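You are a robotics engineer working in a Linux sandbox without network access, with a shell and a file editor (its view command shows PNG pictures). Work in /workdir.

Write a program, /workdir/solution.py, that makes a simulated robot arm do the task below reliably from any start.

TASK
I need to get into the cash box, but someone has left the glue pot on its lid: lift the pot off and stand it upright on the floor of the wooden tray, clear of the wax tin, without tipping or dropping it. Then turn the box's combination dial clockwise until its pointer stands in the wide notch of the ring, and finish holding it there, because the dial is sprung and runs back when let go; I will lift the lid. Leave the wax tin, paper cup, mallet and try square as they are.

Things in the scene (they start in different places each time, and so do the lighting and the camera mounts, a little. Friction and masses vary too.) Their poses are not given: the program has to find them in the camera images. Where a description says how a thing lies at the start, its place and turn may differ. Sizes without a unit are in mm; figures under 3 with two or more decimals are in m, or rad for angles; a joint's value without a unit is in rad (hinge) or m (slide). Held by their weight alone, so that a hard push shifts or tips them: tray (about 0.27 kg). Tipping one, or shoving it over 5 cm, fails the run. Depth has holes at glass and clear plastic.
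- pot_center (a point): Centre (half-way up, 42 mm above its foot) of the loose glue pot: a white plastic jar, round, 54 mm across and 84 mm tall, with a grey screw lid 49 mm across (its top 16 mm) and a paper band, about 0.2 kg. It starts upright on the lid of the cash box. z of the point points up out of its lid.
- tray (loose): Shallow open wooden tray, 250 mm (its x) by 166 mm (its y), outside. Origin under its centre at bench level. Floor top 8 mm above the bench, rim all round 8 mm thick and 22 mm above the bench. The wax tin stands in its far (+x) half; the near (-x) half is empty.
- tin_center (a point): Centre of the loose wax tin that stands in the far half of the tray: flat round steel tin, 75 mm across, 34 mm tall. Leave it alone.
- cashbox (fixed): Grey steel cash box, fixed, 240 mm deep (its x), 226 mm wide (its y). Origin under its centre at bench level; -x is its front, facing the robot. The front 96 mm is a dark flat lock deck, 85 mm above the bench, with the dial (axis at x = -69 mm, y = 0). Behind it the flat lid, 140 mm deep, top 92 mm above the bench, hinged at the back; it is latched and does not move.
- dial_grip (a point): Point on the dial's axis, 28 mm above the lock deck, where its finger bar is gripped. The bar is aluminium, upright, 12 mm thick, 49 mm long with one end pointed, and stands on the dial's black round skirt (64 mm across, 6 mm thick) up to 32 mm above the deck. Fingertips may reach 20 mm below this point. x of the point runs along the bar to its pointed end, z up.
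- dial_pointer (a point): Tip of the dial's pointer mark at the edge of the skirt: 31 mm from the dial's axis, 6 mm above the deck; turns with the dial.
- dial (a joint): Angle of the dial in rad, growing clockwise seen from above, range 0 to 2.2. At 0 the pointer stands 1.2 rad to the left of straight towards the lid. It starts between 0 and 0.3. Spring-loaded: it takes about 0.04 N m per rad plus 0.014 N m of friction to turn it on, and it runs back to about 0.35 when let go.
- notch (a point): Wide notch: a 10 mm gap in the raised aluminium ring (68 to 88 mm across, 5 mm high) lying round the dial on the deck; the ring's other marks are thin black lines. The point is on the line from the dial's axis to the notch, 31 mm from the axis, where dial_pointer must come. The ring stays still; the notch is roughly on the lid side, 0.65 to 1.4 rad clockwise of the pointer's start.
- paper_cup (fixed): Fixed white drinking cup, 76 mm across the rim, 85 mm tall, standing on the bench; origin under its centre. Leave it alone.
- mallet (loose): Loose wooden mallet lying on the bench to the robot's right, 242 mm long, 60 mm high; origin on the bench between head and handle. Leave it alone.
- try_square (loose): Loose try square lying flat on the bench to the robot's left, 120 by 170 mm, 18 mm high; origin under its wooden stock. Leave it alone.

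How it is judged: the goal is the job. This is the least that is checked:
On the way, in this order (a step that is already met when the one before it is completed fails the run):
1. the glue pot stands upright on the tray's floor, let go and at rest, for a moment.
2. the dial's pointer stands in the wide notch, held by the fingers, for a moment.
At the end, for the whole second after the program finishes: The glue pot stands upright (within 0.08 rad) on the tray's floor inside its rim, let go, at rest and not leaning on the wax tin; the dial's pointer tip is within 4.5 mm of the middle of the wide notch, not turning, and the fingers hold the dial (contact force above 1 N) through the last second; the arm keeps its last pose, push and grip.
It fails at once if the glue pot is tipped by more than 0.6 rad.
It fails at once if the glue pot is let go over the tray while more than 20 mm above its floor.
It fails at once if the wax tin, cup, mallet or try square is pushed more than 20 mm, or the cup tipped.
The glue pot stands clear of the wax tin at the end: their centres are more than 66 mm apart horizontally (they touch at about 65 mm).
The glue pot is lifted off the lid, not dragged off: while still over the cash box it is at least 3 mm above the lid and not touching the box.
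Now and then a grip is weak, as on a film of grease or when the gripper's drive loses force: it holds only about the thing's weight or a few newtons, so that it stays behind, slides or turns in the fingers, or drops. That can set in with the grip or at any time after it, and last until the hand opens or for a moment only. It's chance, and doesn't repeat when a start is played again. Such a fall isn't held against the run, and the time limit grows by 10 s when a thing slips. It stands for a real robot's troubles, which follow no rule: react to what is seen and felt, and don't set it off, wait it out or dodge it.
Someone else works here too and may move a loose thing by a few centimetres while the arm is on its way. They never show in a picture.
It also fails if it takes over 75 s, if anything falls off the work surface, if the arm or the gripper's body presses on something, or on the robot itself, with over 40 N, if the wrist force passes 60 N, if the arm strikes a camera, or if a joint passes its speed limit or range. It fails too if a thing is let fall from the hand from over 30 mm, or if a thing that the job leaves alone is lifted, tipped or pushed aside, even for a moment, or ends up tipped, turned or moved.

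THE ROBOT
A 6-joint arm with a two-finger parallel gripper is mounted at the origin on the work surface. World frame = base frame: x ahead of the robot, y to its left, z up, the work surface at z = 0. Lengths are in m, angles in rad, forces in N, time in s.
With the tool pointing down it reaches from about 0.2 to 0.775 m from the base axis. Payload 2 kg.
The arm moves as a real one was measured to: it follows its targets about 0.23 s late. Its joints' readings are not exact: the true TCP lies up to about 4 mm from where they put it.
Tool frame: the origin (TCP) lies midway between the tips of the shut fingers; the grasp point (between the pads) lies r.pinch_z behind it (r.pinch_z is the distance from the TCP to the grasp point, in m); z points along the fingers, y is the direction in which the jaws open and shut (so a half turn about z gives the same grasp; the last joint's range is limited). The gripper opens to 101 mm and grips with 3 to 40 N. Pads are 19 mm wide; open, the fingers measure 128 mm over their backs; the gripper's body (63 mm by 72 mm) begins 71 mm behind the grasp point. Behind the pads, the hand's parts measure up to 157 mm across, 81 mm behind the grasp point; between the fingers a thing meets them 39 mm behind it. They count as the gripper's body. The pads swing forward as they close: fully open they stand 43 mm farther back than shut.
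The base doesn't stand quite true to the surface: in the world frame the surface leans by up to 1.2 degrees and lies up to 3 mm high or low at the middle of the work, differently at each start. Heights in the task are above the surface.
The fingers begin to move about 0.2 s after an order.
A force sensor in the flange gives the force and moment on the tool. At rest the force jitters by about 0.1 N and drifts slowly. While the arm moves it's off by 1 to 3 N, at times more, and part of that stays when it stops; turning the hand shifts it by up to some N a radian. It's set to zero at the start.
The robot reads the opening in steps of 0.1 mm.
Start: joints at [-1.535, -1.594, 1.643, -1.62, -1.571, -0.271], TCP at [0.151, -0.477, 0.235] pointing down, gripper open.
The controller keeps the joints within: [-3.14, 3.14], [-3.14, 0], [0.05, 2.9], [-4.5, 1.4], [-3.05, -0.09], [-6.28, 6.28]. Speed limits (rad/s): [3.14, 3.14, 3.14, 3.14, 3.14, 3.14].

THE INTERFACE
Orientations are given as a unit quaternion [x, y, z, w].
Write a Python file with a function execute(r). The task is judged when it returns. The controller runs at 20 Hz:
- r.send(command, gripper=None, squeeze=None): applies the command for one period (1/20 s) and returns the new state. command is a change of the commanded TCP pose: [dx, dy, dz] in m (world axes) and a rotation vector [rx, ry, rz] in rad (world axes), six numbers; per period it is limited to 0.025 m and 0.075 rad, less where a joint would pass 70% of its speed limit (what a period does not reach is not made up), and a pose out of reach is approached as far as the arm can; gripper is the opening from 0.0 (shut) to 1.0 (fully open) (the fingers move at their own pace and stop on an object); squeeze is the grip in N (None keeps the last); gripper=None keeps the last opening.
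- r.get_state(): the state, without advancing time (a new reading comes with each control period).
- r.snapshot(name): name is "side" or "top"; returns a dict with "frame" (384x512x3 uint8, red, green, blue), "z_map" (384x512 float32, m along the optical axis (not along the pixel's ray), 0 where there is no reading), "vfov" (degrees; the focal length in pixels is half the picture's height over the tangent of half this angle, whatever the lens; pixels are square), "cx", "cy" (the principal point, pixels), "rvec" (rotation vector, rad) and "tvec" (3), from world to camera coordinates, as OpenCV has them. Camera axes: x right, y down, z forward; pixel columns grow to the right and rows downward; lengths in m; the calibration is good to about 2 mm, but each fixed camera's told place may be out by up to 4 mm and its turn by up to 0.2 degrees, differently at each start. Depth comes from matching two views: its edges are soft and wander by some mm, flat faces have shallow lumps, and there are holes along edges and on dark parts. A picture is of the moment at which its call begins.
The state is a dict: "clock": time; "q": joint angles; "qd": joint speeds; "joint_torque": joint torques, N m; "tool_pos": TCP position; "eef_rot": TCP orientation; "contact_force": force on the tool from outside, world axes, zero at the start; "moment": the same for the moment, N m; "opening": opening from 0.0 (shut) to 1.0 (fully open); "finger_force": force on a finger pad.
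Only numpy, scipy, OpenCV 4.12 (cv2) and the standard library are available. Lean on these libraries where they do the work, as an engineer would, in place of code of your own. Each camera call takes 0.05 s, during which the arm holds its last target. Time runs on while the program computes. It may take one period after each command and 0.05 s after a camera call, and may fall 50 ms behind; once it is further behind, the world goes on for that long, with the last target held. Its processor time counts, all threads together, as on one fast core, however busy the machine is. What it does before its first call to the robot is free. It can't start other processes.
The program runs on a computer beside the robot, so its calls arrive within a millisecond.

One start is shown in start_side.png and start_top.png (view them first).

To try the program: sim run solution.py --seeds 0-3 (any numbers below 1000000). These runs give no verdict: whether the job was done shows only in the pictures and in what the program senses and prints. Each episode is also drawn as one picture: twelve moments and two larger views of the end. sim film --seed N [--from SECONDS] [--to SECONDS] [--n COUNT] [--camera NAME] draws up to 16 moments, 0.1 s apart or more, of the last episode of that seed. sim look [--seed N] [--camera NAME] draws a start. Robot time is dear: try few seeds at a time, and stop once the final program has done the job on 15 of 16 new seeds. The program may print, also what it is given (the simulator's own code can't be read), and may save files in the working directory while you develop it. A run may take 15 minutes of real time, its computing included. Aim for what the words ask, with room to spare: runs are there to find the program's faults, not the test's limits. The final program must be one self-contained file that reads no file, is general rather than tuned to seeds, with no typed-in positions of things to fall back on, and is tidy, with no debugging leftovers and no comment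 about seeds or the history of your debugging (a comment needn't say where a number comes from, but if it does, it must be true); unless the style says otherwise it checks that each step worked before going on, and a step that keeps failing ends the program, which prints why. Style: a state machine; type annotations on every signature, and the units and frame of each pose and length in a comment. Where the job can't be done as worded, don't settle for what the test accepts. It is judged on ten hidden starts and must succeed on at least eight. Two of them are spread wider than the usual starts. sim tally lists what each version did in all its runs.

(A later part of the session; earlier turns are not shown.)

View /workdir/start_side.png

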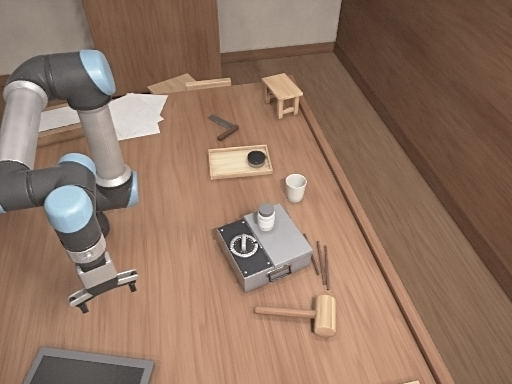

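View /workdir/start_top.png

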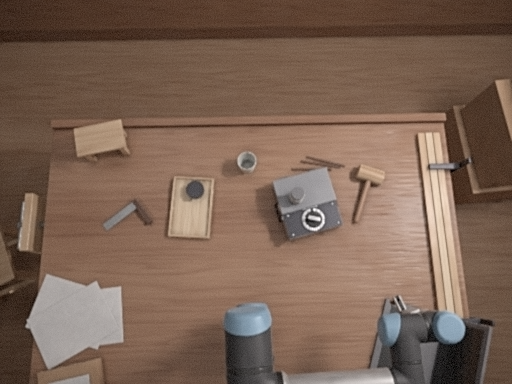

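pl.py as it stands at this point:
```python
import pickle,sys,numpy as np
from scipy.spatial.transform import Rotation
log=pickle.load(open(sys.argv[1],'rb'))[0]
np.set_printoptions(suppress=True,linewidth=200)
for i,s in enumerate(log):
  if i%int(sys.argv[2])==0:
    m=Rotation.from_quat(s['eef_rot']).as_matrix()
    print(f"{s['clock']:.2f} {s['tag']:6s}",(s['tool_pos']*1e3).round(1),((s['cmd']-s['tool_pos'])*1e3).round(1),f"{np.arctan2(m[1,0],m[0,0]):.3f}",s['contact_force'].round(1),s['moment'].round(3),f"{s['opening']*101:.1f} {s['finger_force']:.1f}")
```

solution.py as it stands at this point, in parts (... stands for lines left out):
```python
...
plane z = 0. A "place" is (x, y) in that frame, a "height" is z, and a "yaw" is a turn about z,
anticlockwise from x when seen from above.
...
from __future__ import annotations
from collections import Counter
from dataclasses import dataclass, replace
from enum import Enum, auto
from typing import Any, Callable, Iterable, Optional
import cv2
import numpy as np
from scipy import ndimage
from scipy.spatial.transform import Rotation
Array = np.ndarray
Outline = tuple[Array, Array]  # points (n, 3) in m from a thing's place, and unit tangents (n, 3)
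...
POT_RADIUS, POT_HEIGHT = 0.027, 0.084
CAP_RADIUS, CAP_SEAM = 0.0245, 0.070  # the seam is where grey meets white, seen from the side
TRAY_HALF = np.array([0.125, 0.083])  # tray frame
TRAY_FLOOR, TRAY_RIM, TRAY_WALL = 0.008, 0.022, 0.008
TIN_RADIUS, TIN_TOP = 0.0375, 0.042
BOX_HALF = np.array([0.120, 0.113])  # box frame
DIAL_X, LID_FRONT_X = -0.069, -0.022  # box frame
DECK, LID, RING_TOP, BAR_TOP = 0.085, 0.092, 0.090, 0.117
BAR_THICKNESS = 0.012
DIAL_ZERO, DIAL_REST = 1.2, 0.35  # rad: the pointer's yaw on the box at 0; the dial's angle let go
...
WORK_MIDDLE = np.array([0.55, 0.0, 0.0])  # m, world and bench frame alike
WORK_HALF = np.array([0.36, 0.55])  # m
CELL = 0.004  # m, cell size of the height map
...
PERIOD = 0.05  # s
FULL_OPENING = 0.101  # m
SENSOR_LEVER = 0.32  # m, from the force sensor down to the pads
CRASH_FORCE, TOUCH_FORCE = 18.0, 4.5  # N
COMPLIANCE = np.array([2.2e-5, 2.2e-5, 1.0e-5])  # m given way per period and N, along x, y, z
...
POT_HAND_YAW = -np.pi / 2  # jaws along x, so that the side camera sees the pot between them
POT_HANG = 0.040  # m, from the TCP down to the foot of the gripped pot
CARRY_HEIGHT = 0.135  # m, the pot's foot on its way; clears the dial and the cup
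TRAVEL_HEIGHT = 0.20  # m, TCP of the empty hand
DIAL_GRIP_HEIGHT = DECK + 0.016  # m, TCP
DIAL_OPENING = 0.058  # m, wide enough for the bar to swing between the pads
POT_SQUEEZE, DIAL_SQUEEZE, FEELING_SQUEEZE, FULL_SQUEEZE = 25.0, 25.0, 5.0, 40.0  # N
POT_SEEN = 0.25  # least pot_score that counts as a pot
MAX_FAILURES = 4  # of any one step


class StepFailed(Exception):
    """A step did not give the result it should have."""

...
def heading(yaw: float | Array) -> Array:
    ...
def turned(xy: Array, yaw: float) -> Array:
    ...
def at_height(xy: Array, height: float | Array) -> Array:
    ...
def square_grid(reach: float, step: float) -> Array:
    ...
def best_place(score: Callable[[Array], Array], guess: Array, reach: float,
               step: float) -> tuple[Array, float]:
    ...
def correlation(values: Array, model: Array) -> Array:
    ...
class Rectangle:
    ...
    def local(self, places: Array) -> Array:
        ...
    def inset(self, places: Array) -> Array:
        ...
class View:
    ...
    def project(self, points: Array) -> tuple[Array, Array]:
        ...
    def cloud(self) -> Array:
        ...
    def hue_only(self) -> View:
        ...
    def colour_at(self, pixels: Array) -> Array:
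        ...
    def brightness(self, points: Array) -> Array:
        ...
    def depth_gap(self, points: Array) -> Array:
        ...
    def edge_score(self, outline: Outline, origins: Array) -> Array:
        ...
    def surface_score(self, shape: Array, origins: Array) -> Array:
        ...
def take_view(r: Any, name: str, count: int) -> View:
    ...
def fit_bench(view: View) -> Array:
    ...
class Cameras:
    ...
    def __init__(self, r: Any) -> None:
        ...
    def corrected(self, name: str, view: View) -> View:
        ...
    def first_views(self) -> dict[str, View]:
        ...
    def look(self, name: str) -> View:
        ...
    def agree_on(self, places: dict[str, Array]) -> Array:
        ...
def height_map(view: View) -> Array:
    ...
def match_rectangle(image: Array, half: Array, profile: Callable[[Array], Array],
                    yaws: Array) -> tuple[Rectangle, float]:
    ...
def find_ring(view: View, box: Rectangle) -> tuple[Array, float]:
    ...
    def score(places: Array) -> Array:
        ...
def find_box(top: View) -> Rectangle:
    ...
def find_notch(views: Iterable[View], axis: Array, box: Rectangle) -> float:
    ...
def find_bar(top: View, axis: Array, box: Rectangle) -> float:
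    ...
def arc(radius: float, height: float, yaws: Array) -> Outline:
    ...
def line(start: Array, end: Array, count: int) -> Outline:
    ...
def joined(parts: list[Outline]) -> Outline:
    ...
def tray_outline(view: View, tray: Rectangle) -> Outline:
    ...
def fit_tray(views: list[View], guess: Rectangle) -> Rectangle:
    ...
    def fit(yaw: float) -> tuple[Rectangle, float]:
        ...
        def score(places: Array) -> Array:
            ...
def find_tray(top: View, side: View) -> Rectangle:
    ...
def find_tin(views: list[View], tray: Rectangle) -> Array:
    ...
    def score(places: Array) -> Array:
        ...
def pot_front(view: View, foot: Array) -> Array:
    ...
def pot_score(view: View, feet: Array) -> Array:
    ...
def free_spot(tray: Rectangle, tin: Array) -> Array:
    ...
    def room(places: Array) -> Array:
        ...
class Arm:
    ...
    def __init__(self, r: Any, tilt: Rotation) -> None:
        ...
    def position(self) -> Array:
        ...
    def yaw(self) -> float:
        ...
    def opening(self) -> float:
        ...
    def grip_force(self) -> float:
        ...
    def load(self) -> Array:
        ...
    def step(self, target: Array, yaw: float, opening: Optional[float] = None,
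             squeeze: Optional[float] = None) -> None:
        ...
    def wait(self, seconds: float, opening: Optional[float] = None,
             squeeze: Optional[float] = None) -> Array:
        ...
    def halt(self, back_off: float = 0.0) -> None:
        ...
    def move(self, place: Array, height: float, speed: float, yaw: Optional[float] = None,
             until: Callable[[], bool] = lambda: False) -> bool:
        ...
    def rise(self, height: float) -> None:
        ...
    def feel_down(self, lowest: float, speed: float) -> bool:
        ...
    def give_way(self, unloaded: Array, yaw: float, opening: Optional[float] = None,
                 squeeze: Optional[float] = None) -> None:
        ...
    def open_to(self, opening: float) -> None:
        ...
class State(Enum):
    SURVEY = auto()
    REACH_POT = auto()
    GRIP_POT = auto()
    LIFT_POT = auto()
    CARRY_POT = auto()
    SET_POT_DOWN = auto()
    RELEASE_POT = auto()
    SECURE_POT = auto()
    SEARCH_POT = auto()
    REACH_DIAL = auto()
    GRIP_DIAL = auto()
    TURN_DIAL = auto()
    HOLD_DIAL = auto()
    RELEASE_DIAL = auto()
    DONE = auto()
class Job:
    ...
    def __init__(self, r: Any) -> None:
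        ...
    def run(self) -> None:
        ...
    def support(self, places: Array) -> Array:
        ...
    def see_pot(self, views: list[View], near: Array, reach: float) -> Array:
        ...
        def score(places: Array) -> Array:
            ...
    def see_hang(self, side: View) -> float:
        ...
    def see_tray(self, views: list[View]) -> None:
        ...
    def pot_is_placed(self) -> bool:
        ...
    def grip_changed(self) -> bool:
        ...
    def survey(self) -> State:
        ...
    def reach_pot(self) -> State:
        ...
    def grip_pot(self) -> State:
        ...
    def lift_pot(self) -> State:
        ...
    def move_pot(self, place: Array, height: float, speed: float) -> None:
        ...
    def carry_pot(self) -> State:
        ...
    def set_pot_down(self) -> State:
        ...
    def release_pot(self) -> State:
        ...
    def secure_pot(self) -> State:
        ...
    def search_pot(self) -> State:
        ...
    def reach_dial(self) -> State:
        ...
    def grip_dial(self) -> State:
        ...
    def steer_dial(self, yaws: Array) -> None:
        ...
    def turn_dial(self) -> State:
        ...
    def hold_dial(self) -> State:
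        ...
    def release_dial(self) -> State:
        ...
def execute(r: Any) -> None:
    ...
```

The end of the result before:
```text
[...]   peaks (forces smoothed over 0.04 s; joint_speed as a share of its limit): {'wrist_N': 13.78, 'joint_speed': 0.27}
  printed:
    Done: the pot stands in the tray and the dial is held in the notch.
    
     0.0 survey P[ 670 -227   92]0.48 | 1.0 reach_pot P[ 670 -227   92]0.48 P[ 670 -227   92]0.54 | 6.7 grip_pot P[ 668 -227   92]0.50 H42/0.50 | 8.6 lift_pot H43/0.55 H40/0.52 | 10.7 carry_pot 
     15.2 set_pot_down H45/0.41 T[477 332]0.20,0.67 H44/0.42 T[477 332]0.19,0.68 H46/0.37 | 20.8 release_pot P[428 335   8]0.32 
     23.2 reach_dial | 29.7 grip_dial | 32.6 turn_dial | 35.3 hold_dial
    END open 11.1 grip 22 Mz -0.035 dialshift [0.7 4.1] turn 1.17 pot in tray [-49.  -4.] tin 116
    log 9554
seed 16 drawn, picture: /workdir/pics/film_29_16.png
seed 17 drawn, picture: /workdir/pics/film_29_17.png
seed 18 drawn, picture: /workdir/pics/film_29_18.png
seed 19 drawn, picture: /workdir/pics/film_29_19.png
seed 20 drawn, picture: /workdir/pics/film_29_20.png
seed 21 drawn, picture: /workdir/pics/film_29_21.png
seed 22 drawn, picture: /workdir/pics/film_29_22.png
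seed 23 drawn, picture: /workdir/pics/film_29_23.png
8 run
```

```bash
cd /workdir; sed -i 's/^POT_SEEN = 0.25/POT_SEEN = 0.24/' solution.py; cat > inj.txt <<'E'

_send=Spy.send
def send(s,cmd,gripper=None,squeeze=None):
    d=s.__dict__.setdefault('inj',dict(on=False,done=False,n=0,g=1.0,sq=25))
    if gripper is not None:d['g']=gripper
    if squeeze is not None:d['sq']=squeeze
    kind,tag,delay=MODE
    if s.tag==tag and not d['done']:
        d['n']+=1
        if d['n']>=delay:
            d.update(on=True,done=True,t=0,keep=dict(s.r.get_state()))
            if kind=='stale':
                s.job.pot=s.job.pot+[.02,.035,0];s.job.tray=replace(s.job.tray,centre=s.job.tray.centre+[.04,-.03],yaw=s.job.tray.yaw+.15);s.job.tin=s.job.tin+[.04,-.02]
    g,sq=d['g'],d['sq']
    if d['on']:
        d['t']+=1
        if d['g']>.55 or (kind=='drop' and d['t']>6):d['on']=False
        elif kind in('stay','drop'):g=.555
        elif kind=='weak':sq=3
    st=_send(s,cmd,gripper=g,squeeze=sq)
    if d['on'] and kind=='stay':st=dict(st,opening=d['keep']['opening'],finger_force=25.)
    return st
Spy.send=send
E
mk(){ (cat solution.py wrap.txt inj.txt; echo "MODE=$2") > inj_$1.py; }
mk a "('stay','lift_pot',1)"; mk b "('drop','carry_pot',28)"; mk c "('weak','turn_dial',25)"; mk d "('stale','reach_pot',1)"; mk e "('drop','set_pot_down',8)"
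i=30; for m in a b c d e; do sim run inj_$m.py --seeds $i; i=$((i+1)); done
```

```text
seed 30: ran (46.75 s, 0.8 s of it while the program computed)
  peaks (forces smoothed over 0.04 s; joint_speed as a share of its limit): {'wrist_N': 16.74, 'joint_speed': 0.28}
  printed:
    9.7 s, LIFT_POT failed: the pot slid 15 mm in the fingers
    Done: the pot stands in the tray and the dial is held in the notch.
    
     0.0 survey P[ 678 -161   92]0.43 | 1.0 reach_pot P[ 678 -163   92]0.44 P[ 678 -162   92]0.46 | 6.9 grip_pot P[ 672 -162   92]0.51 H42/0.51 | 8.8 lift_pot H57/0.48 
     9.7 secure_pot H58/0.48 | 13.8 reach_pot P[ 672 -162   92]0.47 P[ 672 -163   92]0.47 P[ 672 -162   92]0.47 | 18.7 grip_pot P[ 665 -162   92]0.50 H41/0.50 | 20.6 lift_pot H43/0.52 H43/0.51 | 22.7 carry_pot 
     25.6 set_pot_down H45/0.49 T[526 139]0.21,0.64 H44/0.42 T[526 140]0.21,0.65 H45/0.43 | 31.1 release_pot P[479 145   8]0.37 
     33.6 reach_dial | 39.2 grip_dial | 42.5 turn_dial | 44.4 hold_dial
    END open 10.8 grip 22 Mz 0.119 dialshift [ 3.7 -0.1] turn 0.81 pot in tray [-47.  -5.] tin 116
    log 31087
seed 30 drawn, picture: /workdir/pics/film_30_30.png
1 run
seed 31: ran (25.59 s, 3.39 s of it while the program computed)
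  peaks (forces smoothed over 0.04 s; joint_speed as a share of its limit): {'wrist_N': 5.54, 'joint_speed': 0.31}
  printed:
    13.3 s, CARRY_POT failed: the pot slipped in the fingers
    17.6 s, SEARCH_POT failed: no upright pot is to be seen where it should be
    18.7 s, SEARCH_POT failed: no upright pot is to be seen where it should be
    19.8 s, SEARCH_POT failed: no upright pot is to be seen where it should be
    22.2 s, REACH_POT failed: no upright pot is to be seen where it should be
    24.2 s, SEARCH_POT failed: no upright pot is to be seen where it should be
    Giving up: SEARCH_POT failed 4 times.
    
     0.0 survey P[630  85  92]0.51 | 1.0 reach_pot P[630  85  92]0.51 P[630  85  92]0.51 | 7.4 grip_pot P[629  85  92]0.56 H41/0.56 | 9.3 lift_pot H41/0.55 H41/0.53 | 11.4 carry_pot 
     13.3 secure_pot 
     13.6 search_pot T[ 486 -112]0.18,1.09 
     17.6 search_pot T[ 486 -112]0.18,1.08 
     18.7 search_pot T[ 486 -112]0.18,1.08 
     19.8 search_pot T[ 486 -112]0.18,1.06 P[383 -74   8]0.27 | 21.0 reach_pot 
     22.2 search_pot T[ 486 -112]0.18,1.07
    END open 101.0 grip 0 Mz -0.016 dialshift [-208.  -112.3] turn 0.94 pot in tray [-108.   20.] tin 176
    log 22022
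seed 31 drawn, picture: /workdir/pics/film_31_31.png
1 run
seed 32: ran (53.08 s, 0.73 s of it while the program computed)
  peaks (forces smoothed over 0.04 s; joint_speed as a share of its limit): {'wrist_N': 16.53, 'joint_speed': 0.38}
  printed:
    10.6 s, LIFT_POT failed: the pot slipped in the fingers
    44.5 s, TURN_DIAL failed: the bar turned in the fingers
    Done: the pot stands in the tray and the dial is held in the notch.
    
     0.0 survey P[577 250  92]0.49 | 1.0 reach_pot P[577 250  92]0.50 P[577 250  92]0.49 | 7.7 grip_pot P[575 250  92]0.46 H41/0.46 | 9.6 lift_pot 
     10.6 secure_pot H56/0.49 | 15.5 reach_pot P[575 250  92]0.49 P[575 250  92]0.51 | 19.7 grip_pot P[573 250  92]0.48 H41/0.48 | 21.6 lift_pot H41/0.49 H41/0.50 | 23.7 carry_pot 
     26.5 set_pot_down H41/0.54 T[545 -76]0.17,0.62 H42/0.51 T[545 -76]0.18,0.61 H41/0.45 | 31.6 release_pot P[496 -78   8]0.43 
     34.1 reach_dial | 39.7 grip_dial | 43.2 turn_dial | 44.5 release_dial | 46.1 grip_dial | 48.7 turn_dial | 50.7 hold_dial
    END open 11.0 grip 22 Mz 0.018 dialshift [ 5.  -4.9] turn 0.88 pot in tray [-49.   2.] tin 113
    log 1401
seed 32 drawn, picture: /workdir/pics/film_32_32.png
1 run
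seed 33: ran (36.59 s, 0.84 s of it while the program computed)
  peaks (forces smoothed over 0.04 s; joint_speed as a share of its limit): {'wrist_N': 14.31, 'joint_speed': 0.31}
  printed:
    Done: the pot stands in the tray and the dial is held in the notch.
    
     0.0 survey P[661 129  92]0.34 | 1.0 reach_pot P[661 131  92]0.37 P[661 130  92]0.35 | 7.6 grip_pot P[657 131  92]0.38 H41/0.38 | 9.5 lift_pot H42/0.38 H41/0.43 | 11.6 carry_pot 
     14.4 set_pot_down H39/0.43 T[ 565 -156]0.18,0.53 H38/0.40 T[ 565 -156]0.17,0.54 H38/0.40 | 20.5 release_pot P[ 513 -155    8]0.33 
     22.9 reach_dial | 28.6 grip_dial | 31.2 turn_dial | 34.2 hold_dial
    END open 11.0 grip 22 Mz 0.055 dialshift [-1.3  4.9] turn 1.31 pot in tray [-52.   3.] tin 111
    log 3479
seed 33 drawn, picture: /workdir/pics/film_33_33.png
1 run
seed 34: ran (30.99 s, 1.19 s of it while the program computed)
  peaks (forces smoothed over 0.04 s; joint_speed as a share of its limit): {'wrist_N': 9.61, 'joint_speed': 0.31}
  printed:
    14.1 s, SET_POT_DOWN failed: the pot slipped in the fingers
    Done: the pot stands in the tray and the dial is held in the notch.
    
     0.0 survey P[556 -22  92]0.53 | 1.0 reach_pot P[556 -24  92]0.45 P[554 -25  92]0.47 | 6.8 grip_pot P[553 -22  92]0.54 H40/0.54 | 8.7 lift_pot H39/0.52 H40/0.55 | 10.8 carry_pot 
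     13.0 set_pot_down H43/0.39 T[521 229]0.18,0.53 
     14.1 secure_pot 
     14.4 search_pot T[520 226]0.18,0.94 P[480 216   8]0.35 
     18.8 reach_dial | 23.7 grip_dial | 26.3 turn_dial | 28.6 hold_dial
    END open 11.0 grip 22 Mz 0.067 dialshift [0.  1.1] turn 0.96 pot in tray [-42.  -2.] tin 101
    log 64906
seed 34 drawn, picture: /workdir/pics/film_34_34.png
1 run
```

```bash
cd /workdir; python3 pl.py logs/1401.pkl 1 | awk '$1>9.3 && $1<11.6'; python3 pl.py logs/1401.pkl 4 | awk '$1>11.6 && $1<16';python3 pl.py logs/1401.pkl 1 | awk '$1>44.1 && $1<44.9'; sim film --seed 31 --from 12.6 --to 14.1 --n 12 --camera side
```

View /workdir/pics/film_31_31.png

```text
9.31 grip_pot [576.5 250.  133.2] [-0.1 -0.  -0.2] -1.571 [-0.8  0.1  1.5] [ 0.042 -0.095 -0.036] 52.8 13.2
9.36 grip_pot [576.5 250.  133.2] [-0.1 -0.  -0.2] -1.571 [-0.6  0.3  1.5] [ 0.037 -0.1   -0.037] 52.8 13.2
9.41 grip_pot [576.5 250.  133.2] [-0.1 -0.  -0.2] -1.571 [-0.3  0.   1.3] [ 0.033 -0.095 -0.024] 52.8 13.2
9.46 grip_pot [576.5 250.  133.2] [-0.1 -0.  -0.2] -1.571 [-0.5  0.2  1.4] [ 0.032 -0.101 -0.03 ] 52.8 13.2
9.61 lift_pot [576.5 250.  133.2] [-0.1 -0.  -0.2] -1.571 [-0.3 -0.2  1.5] [ 0.045 -0.103 -0.03 ] 52.8 13.2
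9.66 lift_pot [576.5 250.  133.2] [-0.1 -0.   0.2] -1.571 [-0.5 -0.1  0.8] [ 0.061 -0.19  -0.026] 52.8 13.2
9.71 lift_pot [576.4 250.  133.3] [-0.1 -0.   1.3] -1.571 [-0.5 -0.1 -0.8] [ 0.034 -0.07  -0.024] 52.8 13.1
9.76 lift_pot [576.3 250.  133.5] [0.  0.  2.8] -1.571 [-0.7 -0.1 -0.9] [ 0.003 -0.012 -0.011] 52.8 12.9
9.81 lift_pot [576.2 250.  134.2] [0.1 0.  4.3] -1.571 [-0.4 -0.6 -0.8] [ 0.    -0.032 -0.005] 52.8 12.5
9.86 lift_pot [576.2 249.9 135.3] [0.1 0.  5.6] -1.571 [-0.8  0.3 -1.1] [-0.013 -0.015 -0.018] 52.8 11.9
9.91 lift_pot [576.2 249.9 136.8] [0.1 0.  6.6] -1.571 [-1.   0.9 -1.4] [ 0.006  0.009 -0.018] 52.8 12.3
9.96 lift_pot [576.2 249.9 138.6] [0. 0. 7.] -1.571 [-0.9  0.6 -1.3] [-0.003  0.046 -0.025] 52.7 13.1
10.01 lift_pot [576.2 249.9 140.5] [0.  0.  6.8] -1.571 [-0.9  0.1 -1.8] [ 0.009  0.072 -0.015] 52.7 13.2
10.06 lift_pot [576.2 250.  142.4] [ 0.  -0.   6.1] -1.571 [-0.5 -0.2 -0.5] [ 0.     0.083 -0.013] 52.6 13.2
10.11 lift_pot [576.2 250.  144.1] [ 0.  -0.   4.7] -1.571 [-1.1  0.4 -1.1] [ 0.004  0.087 -0.008] 52.4 13.2
10.16 lift_pot [576.2 250.  145.5] [ 0.  -0.   3.3] -1.571 [-1.   0.1 -1.3] [ 0.004  0.098 -0.009] 52.2 13.2
10.21 lift_pot [576.2 250.  146.6] [ 0.  -0.   2.3] -1.571 [-0.3 -0.  -1.2] [ 0.021  0.051 -0.01 ] 52.0 13.2
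10.26 lift_pot [576.2 249.9 147.3] [-0.  -0.   1.6] -1.571 [-0.5 -0.7 -0.7] [ 0.001 -0.007 -0.006] 51.6 13.2
10.31 lift_pot [576.3 250.  148.1] [-0.1 -0.   0.7] -1.571 [-3.9 -0.2  9.4] [-0.096  1.    -0.026] 51.1 11.5
10.36 lift_pot [576.4 250.1 148.8] [-0.2 -0.1 -1.5] -1.571 [-3.4  0.   8.7] [-0.07   0.959 -0.02 ] 50.5 11.5
10.41 lift_pot [576.5 250.1 148.8] [-0.3 -0.1 -1.5] -1.571 [-3.1  0.2  9.7] [-0.068  0.923 -0.019] 50.5 11.7
10.46 lift_pot [576.5 250.1 148.8] [-0.3 -0.1 -1.5] -1.571 [-3.7 -0.2 11.1] [-0.12   1.117 -0.023] 50.5 12.3
10.51 lift_pot [576.5 250.1 148.7] [-0.3 -0.2 -1.4] -1.571 [-3.9 -0.4 11.8] [-0.135  1.219 -0.04 ] 50.5 12.9
10.56 lift_pot [576.5 250.1 148.7] [-0.3 -0.2 -1.4] -1.571 [-4.1 -0.6 12.5] [-0.116  1.279 -0.019] 50.5 13.5
10.61 secure_pot [576.5 250.1 148.6] [-0.3 -0.2 -1.3] -1.571 [-4.3 -0.3 12.8] [-0.12   1.328 -0.037] 50.5 13.9
10.66 secure_pot [576.5 250.1 148.6] [-0.3 -0.2 -1.3] -1.571 [-4.7 -0.3 13.2] [-0.142  1.373 -0.037] 50.5 14.2
10.71 secure_pot [576.5 250.1 148.6] [-0.3 -0.2 -1.3] -1.571 [-4.6 -0.3 13.1] [-0.151  1.41  -0.038] 50.5 14.4
10.76 secure_pot [576.5 250.1 148.5] [-0.3 -0.2 -1.3] -1.571 [-4.4 -0.4 12.4] [-0.098  1.309 -0.017] 50.5 13.5
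10.81 secure_pot [576.5 250.1 148.5] [-0.3 -0.2 -1.2] -1.571 [-4.2 -0.3 12.1] [-0.083  1.264 -0.027] 50.7 13.3
10.86 secure_pot [576.5 250.1 148.5] [-0.3 -0.2 -1.2] -1.571 [-3.8 -0.3 12.2] [-0.089  1.255 -0.029] 50.7 13.3
11.01 secure_pot [576.5 250.1 148.4] [-0.3 -0.2 -1.1] -1.571 [-3.9 -0.2 12. ] [-0.077  1.243 -0.018] 50.7 13.2
11.06 secure_pot [576.5 250.1 148.4] [-0.3 -0.2 -1.1] -1.571 [-4.5 -0.2 12. ] [-0.079  1.264 -0.018] 50.7 13.2
11.11 secure_pot [576.5 250.1 148.4] [-0.3 -0.2 -1.1] -1.571 [-4.2  0.1 12.4] [-0.068  1.244 -0.036] 50.7 13.2
11.16 secure_pot [576.5 250.1 148.4] [-0.3 -0.2 -1.1] -1.571 [-4.1 -0.2 12.1] [-0.077  1.255 -0.017] 50.7 13.2
11.21 secure_pot [576.5 250.1 148.4] [-0.3 -0.2 -1.1] -1.571 [-4.3 -0.2 12.6] [-0.067  1.251 -0.02 ] 50.7 13.2
11.26 secure_pot [576.5 250.1 148.4] [-0.3 -0.2 -1.1] -1.571 [-4.2 -0.2 12.3] [-0.076  1.243 -0.014] 50.7 13.2
11.31 secure_pot [576.5 250.1 148.4] [-0.3 -0.2 -1.1] -1.571 [-4.3 -0.3 12.2] [-0.078  1.266 -0.016] 50.7 13.2
11.36 secure_pot [576.5 250.1 148.4] [-0.3 -0.2 -1.1] -1.571 [-4.2 -0.3 12.3] [-0.072  1.251 -0.029] 50.7 13.2
11.41 secure_pot [576.5 250.1 148.4] [-0.3 -0.2 -1.1] -1.571 [-4.1 -0.4 12.4] [-0.071  1.247 -0.025] 50.7 13.2
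11.46 secure_pot [576.5 250.1 148.4] [-0.3 -0.2 -1.1] -1.571 [-4.2 -0.1 12.5] [-0.076  1.253 -0.023] 50.7 13.2
11.51 secure_pot [576.5 250.1 148.4] [-0.3 -0.2 -1.1] -1.571 [-4.2 -0.  12.3] [-0.056  1.256 -0.025] 50.7 13.2
11.56 secure_pot [576.5 250.1 148.4] [-0.3 -0.2 -1.1] -1.571 [-4.1  0.2 12.1] [-0.075  1.255 -0.02 ] 50.7 13.2
11.61 secure_pot [576.5 250.1 148.4] [-0.3 -0.2 -1.1] -1.571 [-4.5 -0.2 12.3] [-0.08   1.248 -0.018] 50.7 13.2
11.81 secure_pot [576.5 250.1 148.4] [-0.3 -0.2 -1.1] -1.571 [-4.  -0.2 12. ] [-0.06   1.248 -0.027] 50.7 13.2
12.01 secure_pot [576.5 250.1 148.4] [-0.3 -0.2 -1.1] -1.571 [-4.2 -0.1 12.2] [-0.063  1.243 -0.027] 50.7 13.2
12.21 secure_pot [576.5 250.1 148.4] [-0.3 -0.2 -1.1] -1.571 [-3.9 -0.2 12.2] [-0.075  1.252 -0.036] 50.7 13.2
12.41 secure_pot [576.5 250.1 148.4] [-0.3 -0.2 -1.1] -1.571 [-4.5 -0.3 12.1] [-0.073  1.246 -0.028] 50.7 13.2
12.61 secure_pot [576.5 250.1 148.3] [-0.3 -0.2 -2.2] -1.571 [-4.4 -0.2 12.2] [-0.051  1.282 -0.018] 50.8 13.2
12.81 secure_pot [576.4 250.  146.1] [-0.2 -0.1 -2.4] -1.571 [0.8 0.3 0.9] [ 0.058 -0.277  0.001] 52.0 13.6
13.01 secure_pot [576.4 250.  143.5] [-0.2 -0.  -2.2] -1.571 [ 0.5 -0.1  1.6] [ 0.029 -0.26  -0.007] 52.4 13.2
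13.21 secure_pot [576.4 250.  141.2] [-0.2 -0.  -2.3] -1.571 [ 0.9 -0.1  1.4] [ 0.026 -0.248 -0.003] 52.6 13.2
13.41 secure_pot [576.5 250.  138.8] [-0.2 -0.  -2.3] -1.571 [ 0.7 -0.   1.2] [ 0.019 -0.254 -0.023] 52.7 13.2
13.61 secure_pot [576.5 250.  136.4] [-0.2 -0.  -2.3] -1.571 [-0.1  0.2  1.1] [ 0.031 -0.264 -0.002] 52.8 13.2
13.81 secure_pot [576.5 250.  134. ] [-0.2 -0.  -2.3] -1.571 [ 0.3 -0.2  1.4] [ 0.023 -0.266 -0.021] 52.8 13.2
14.01 secure_pot [576.5 250.  131.6] [-0.2 -0.  -2.3] -1.571 [0.7 0.2 2. ] [ 0.027 -0.257 -0.014] 53.0 13.2
14.21 secure_pot [576.5 250.  129.2] [-0.2 -0.  -2.3] -1.571 [0.1 0.3 2. ] [ 0.021 -0.261 -0.02 ] 53.0 13.2
14.41 secure_pot [576.6 250.  126.8] [-0.2 -0.  -2.3] -1.571 [ 0.1 -0.3  1.7] [ 0.032 -0.257 -0.027] 53.0 13.2
14.61 secure_pot [576.6 250.  124.4] [-0.2 -0.  -2.3] -1.571 [ 0.3 -0.   1.5] [ 0.011 -0.269 -0.024] 53.0 13.2
14.81 secure_pot [576.5 250.  124.2] [0.1 0.  0.7] -1.571 [-0.1  0.3 -1.3] [-0.017 -0.042 -0.015] 53.0 12.9
15.01 secure_pot [576.5 250.  124.7] [0.1 0.  0.2] -1.571 [-0.3  0.  -0.8] [-0.019 -0.067 -0.008] 53.0 12.7
15.21 secure_pot [576.6 250.  124.9] [-0. -0.  0.] -1.571 [-0.4  0.   0.4] [-0.014  0.031 -0.007] 70.8 0.0
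15.41 secure_pot [576.6 250.  125. ] [ 0. -0.  0.] -1.571 [-0.4  0.   0.4] [-0.012  0.003 -0.012] 93.6 0.0
15.61 reach_pot [576.6 250.  125. ] [-0.  -0.   0.7] -1.571 [-0.5  0.1  0.2] [-0.009  0.002 -0.021] 101.0 0.0
15.81 reach_pot [576.4 250.  129.7] [ 0.  -0.  12.1] -1.571 [-1.   1.   0.2] [ 0.001  0.008 -0.011] 101.0 0.0
44.13 turn_dial [450.2 264.5 102.5] [-0.1  0.  -0.1] -2.510 [0.3 1.2 0.4] [-0.083 -0.071 -0.014] 11.0 21.4
44.18 turn_dial [450.2 264.5 102.5] [-0.1  0.  -0.1] -2.539 [-1.   1.4  1. ] [-0.097 -0.08  -0.006] 11.0 21.4
44.23 turn_dial [450.2 264.5 102.5] [-0.1  0.  -0.1] -2.570 [-1.2  0.9  0.8] [-0.119 -0.096 -0.004] 11.0 21.4
44.28 turn_dial [450.2 264.5 102.5] [-0.1  0.  -0.1] -2.601 [-0.9  0.8  0.8] [-0.132 -0.118 -0.011] 11.0 21.4
44.33 turn_dial [450.2 264.5 102.5] [-0.1  0.  -0.1] -2.633 [-0.7  0.8  0.8] [-0.155 -0.131  0.001] 11.0 21.4
44.38 turn_dial [450.2 264.5 102.5] [-0.1  0.  -0. ] -2.666 [0.2 1.5 0.5] [-0.165 -0.154  0.01 ] 11.0 21.4
44.43 turn_dial [450.2 264.5 102.5] [-0.1  0.  -0. ] -2.699 [-0.6  1.2  0.9] [-0.193 -0.169  0.008] 11.0 21.4
44.48 turn_dial [450.2 264.4 102.5] [-0.1  0.1 -0. ] -2.733 [-2.1  1.1  1.3] [-0.334 -0.003  0.004] 12.2 4.0
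44.53 release_dial [450.2 264.4 102.5] [-0.   0.1 -0. ] -2.767 [-1.4  1.1  0.5] [-0.342 -0.109 -0.009] 12.2 4.0
44.58 release_dial [450.2 264.4 102.5] [-0.  0.  0.] -2.798 [-1.1  1.   0.2] [-0.339 -0.115  0.015] 12.2 4.0
44.63 release_dial [450.2 264.3 102.5] [-0.   0.1 -0. ] -2.824 [-1.3  1.   0.1] [-0.344 -0.115 -0.002] 12.2 4.0
44.68 release_dial [450.3 264.3 102.5] [-0.   0.1 -0. ] -2.842 [-0.8  0.1  0.3] [-0.335 -0.098 -0.007] 12.2 4.1
44.73 release_dial [450.3 264.3 102.5] [-0.   0.1 -0. ] -2.855 [-0.8  0.2  0.4] [-0.329 -0.106  0.009] 12.2 4.1
44.78 release_dial [450.3 264.3 102.5] [-0.   0.1 -0. ] -2.865 [-1.   0.5 -0.1] [-0.31  -0.099  0.006] 12.2 4.1
44.83 release_dial [450.3 264.3 102.7] [-0.1  0.1 -0.2] -2.871 [-2.7 -0.5  3.4] [-0.535  0.516  0.014] 10.7 26.4
44.88 release_dial [450.3 264.3 102.7] [-0.1  0.1 -0.2] -2.875 [-2.2 -0.3  3.7] [-0.55   0.483  0.016] 10.7 26.3
picture: /workdir/pics/part_0_31.png
```

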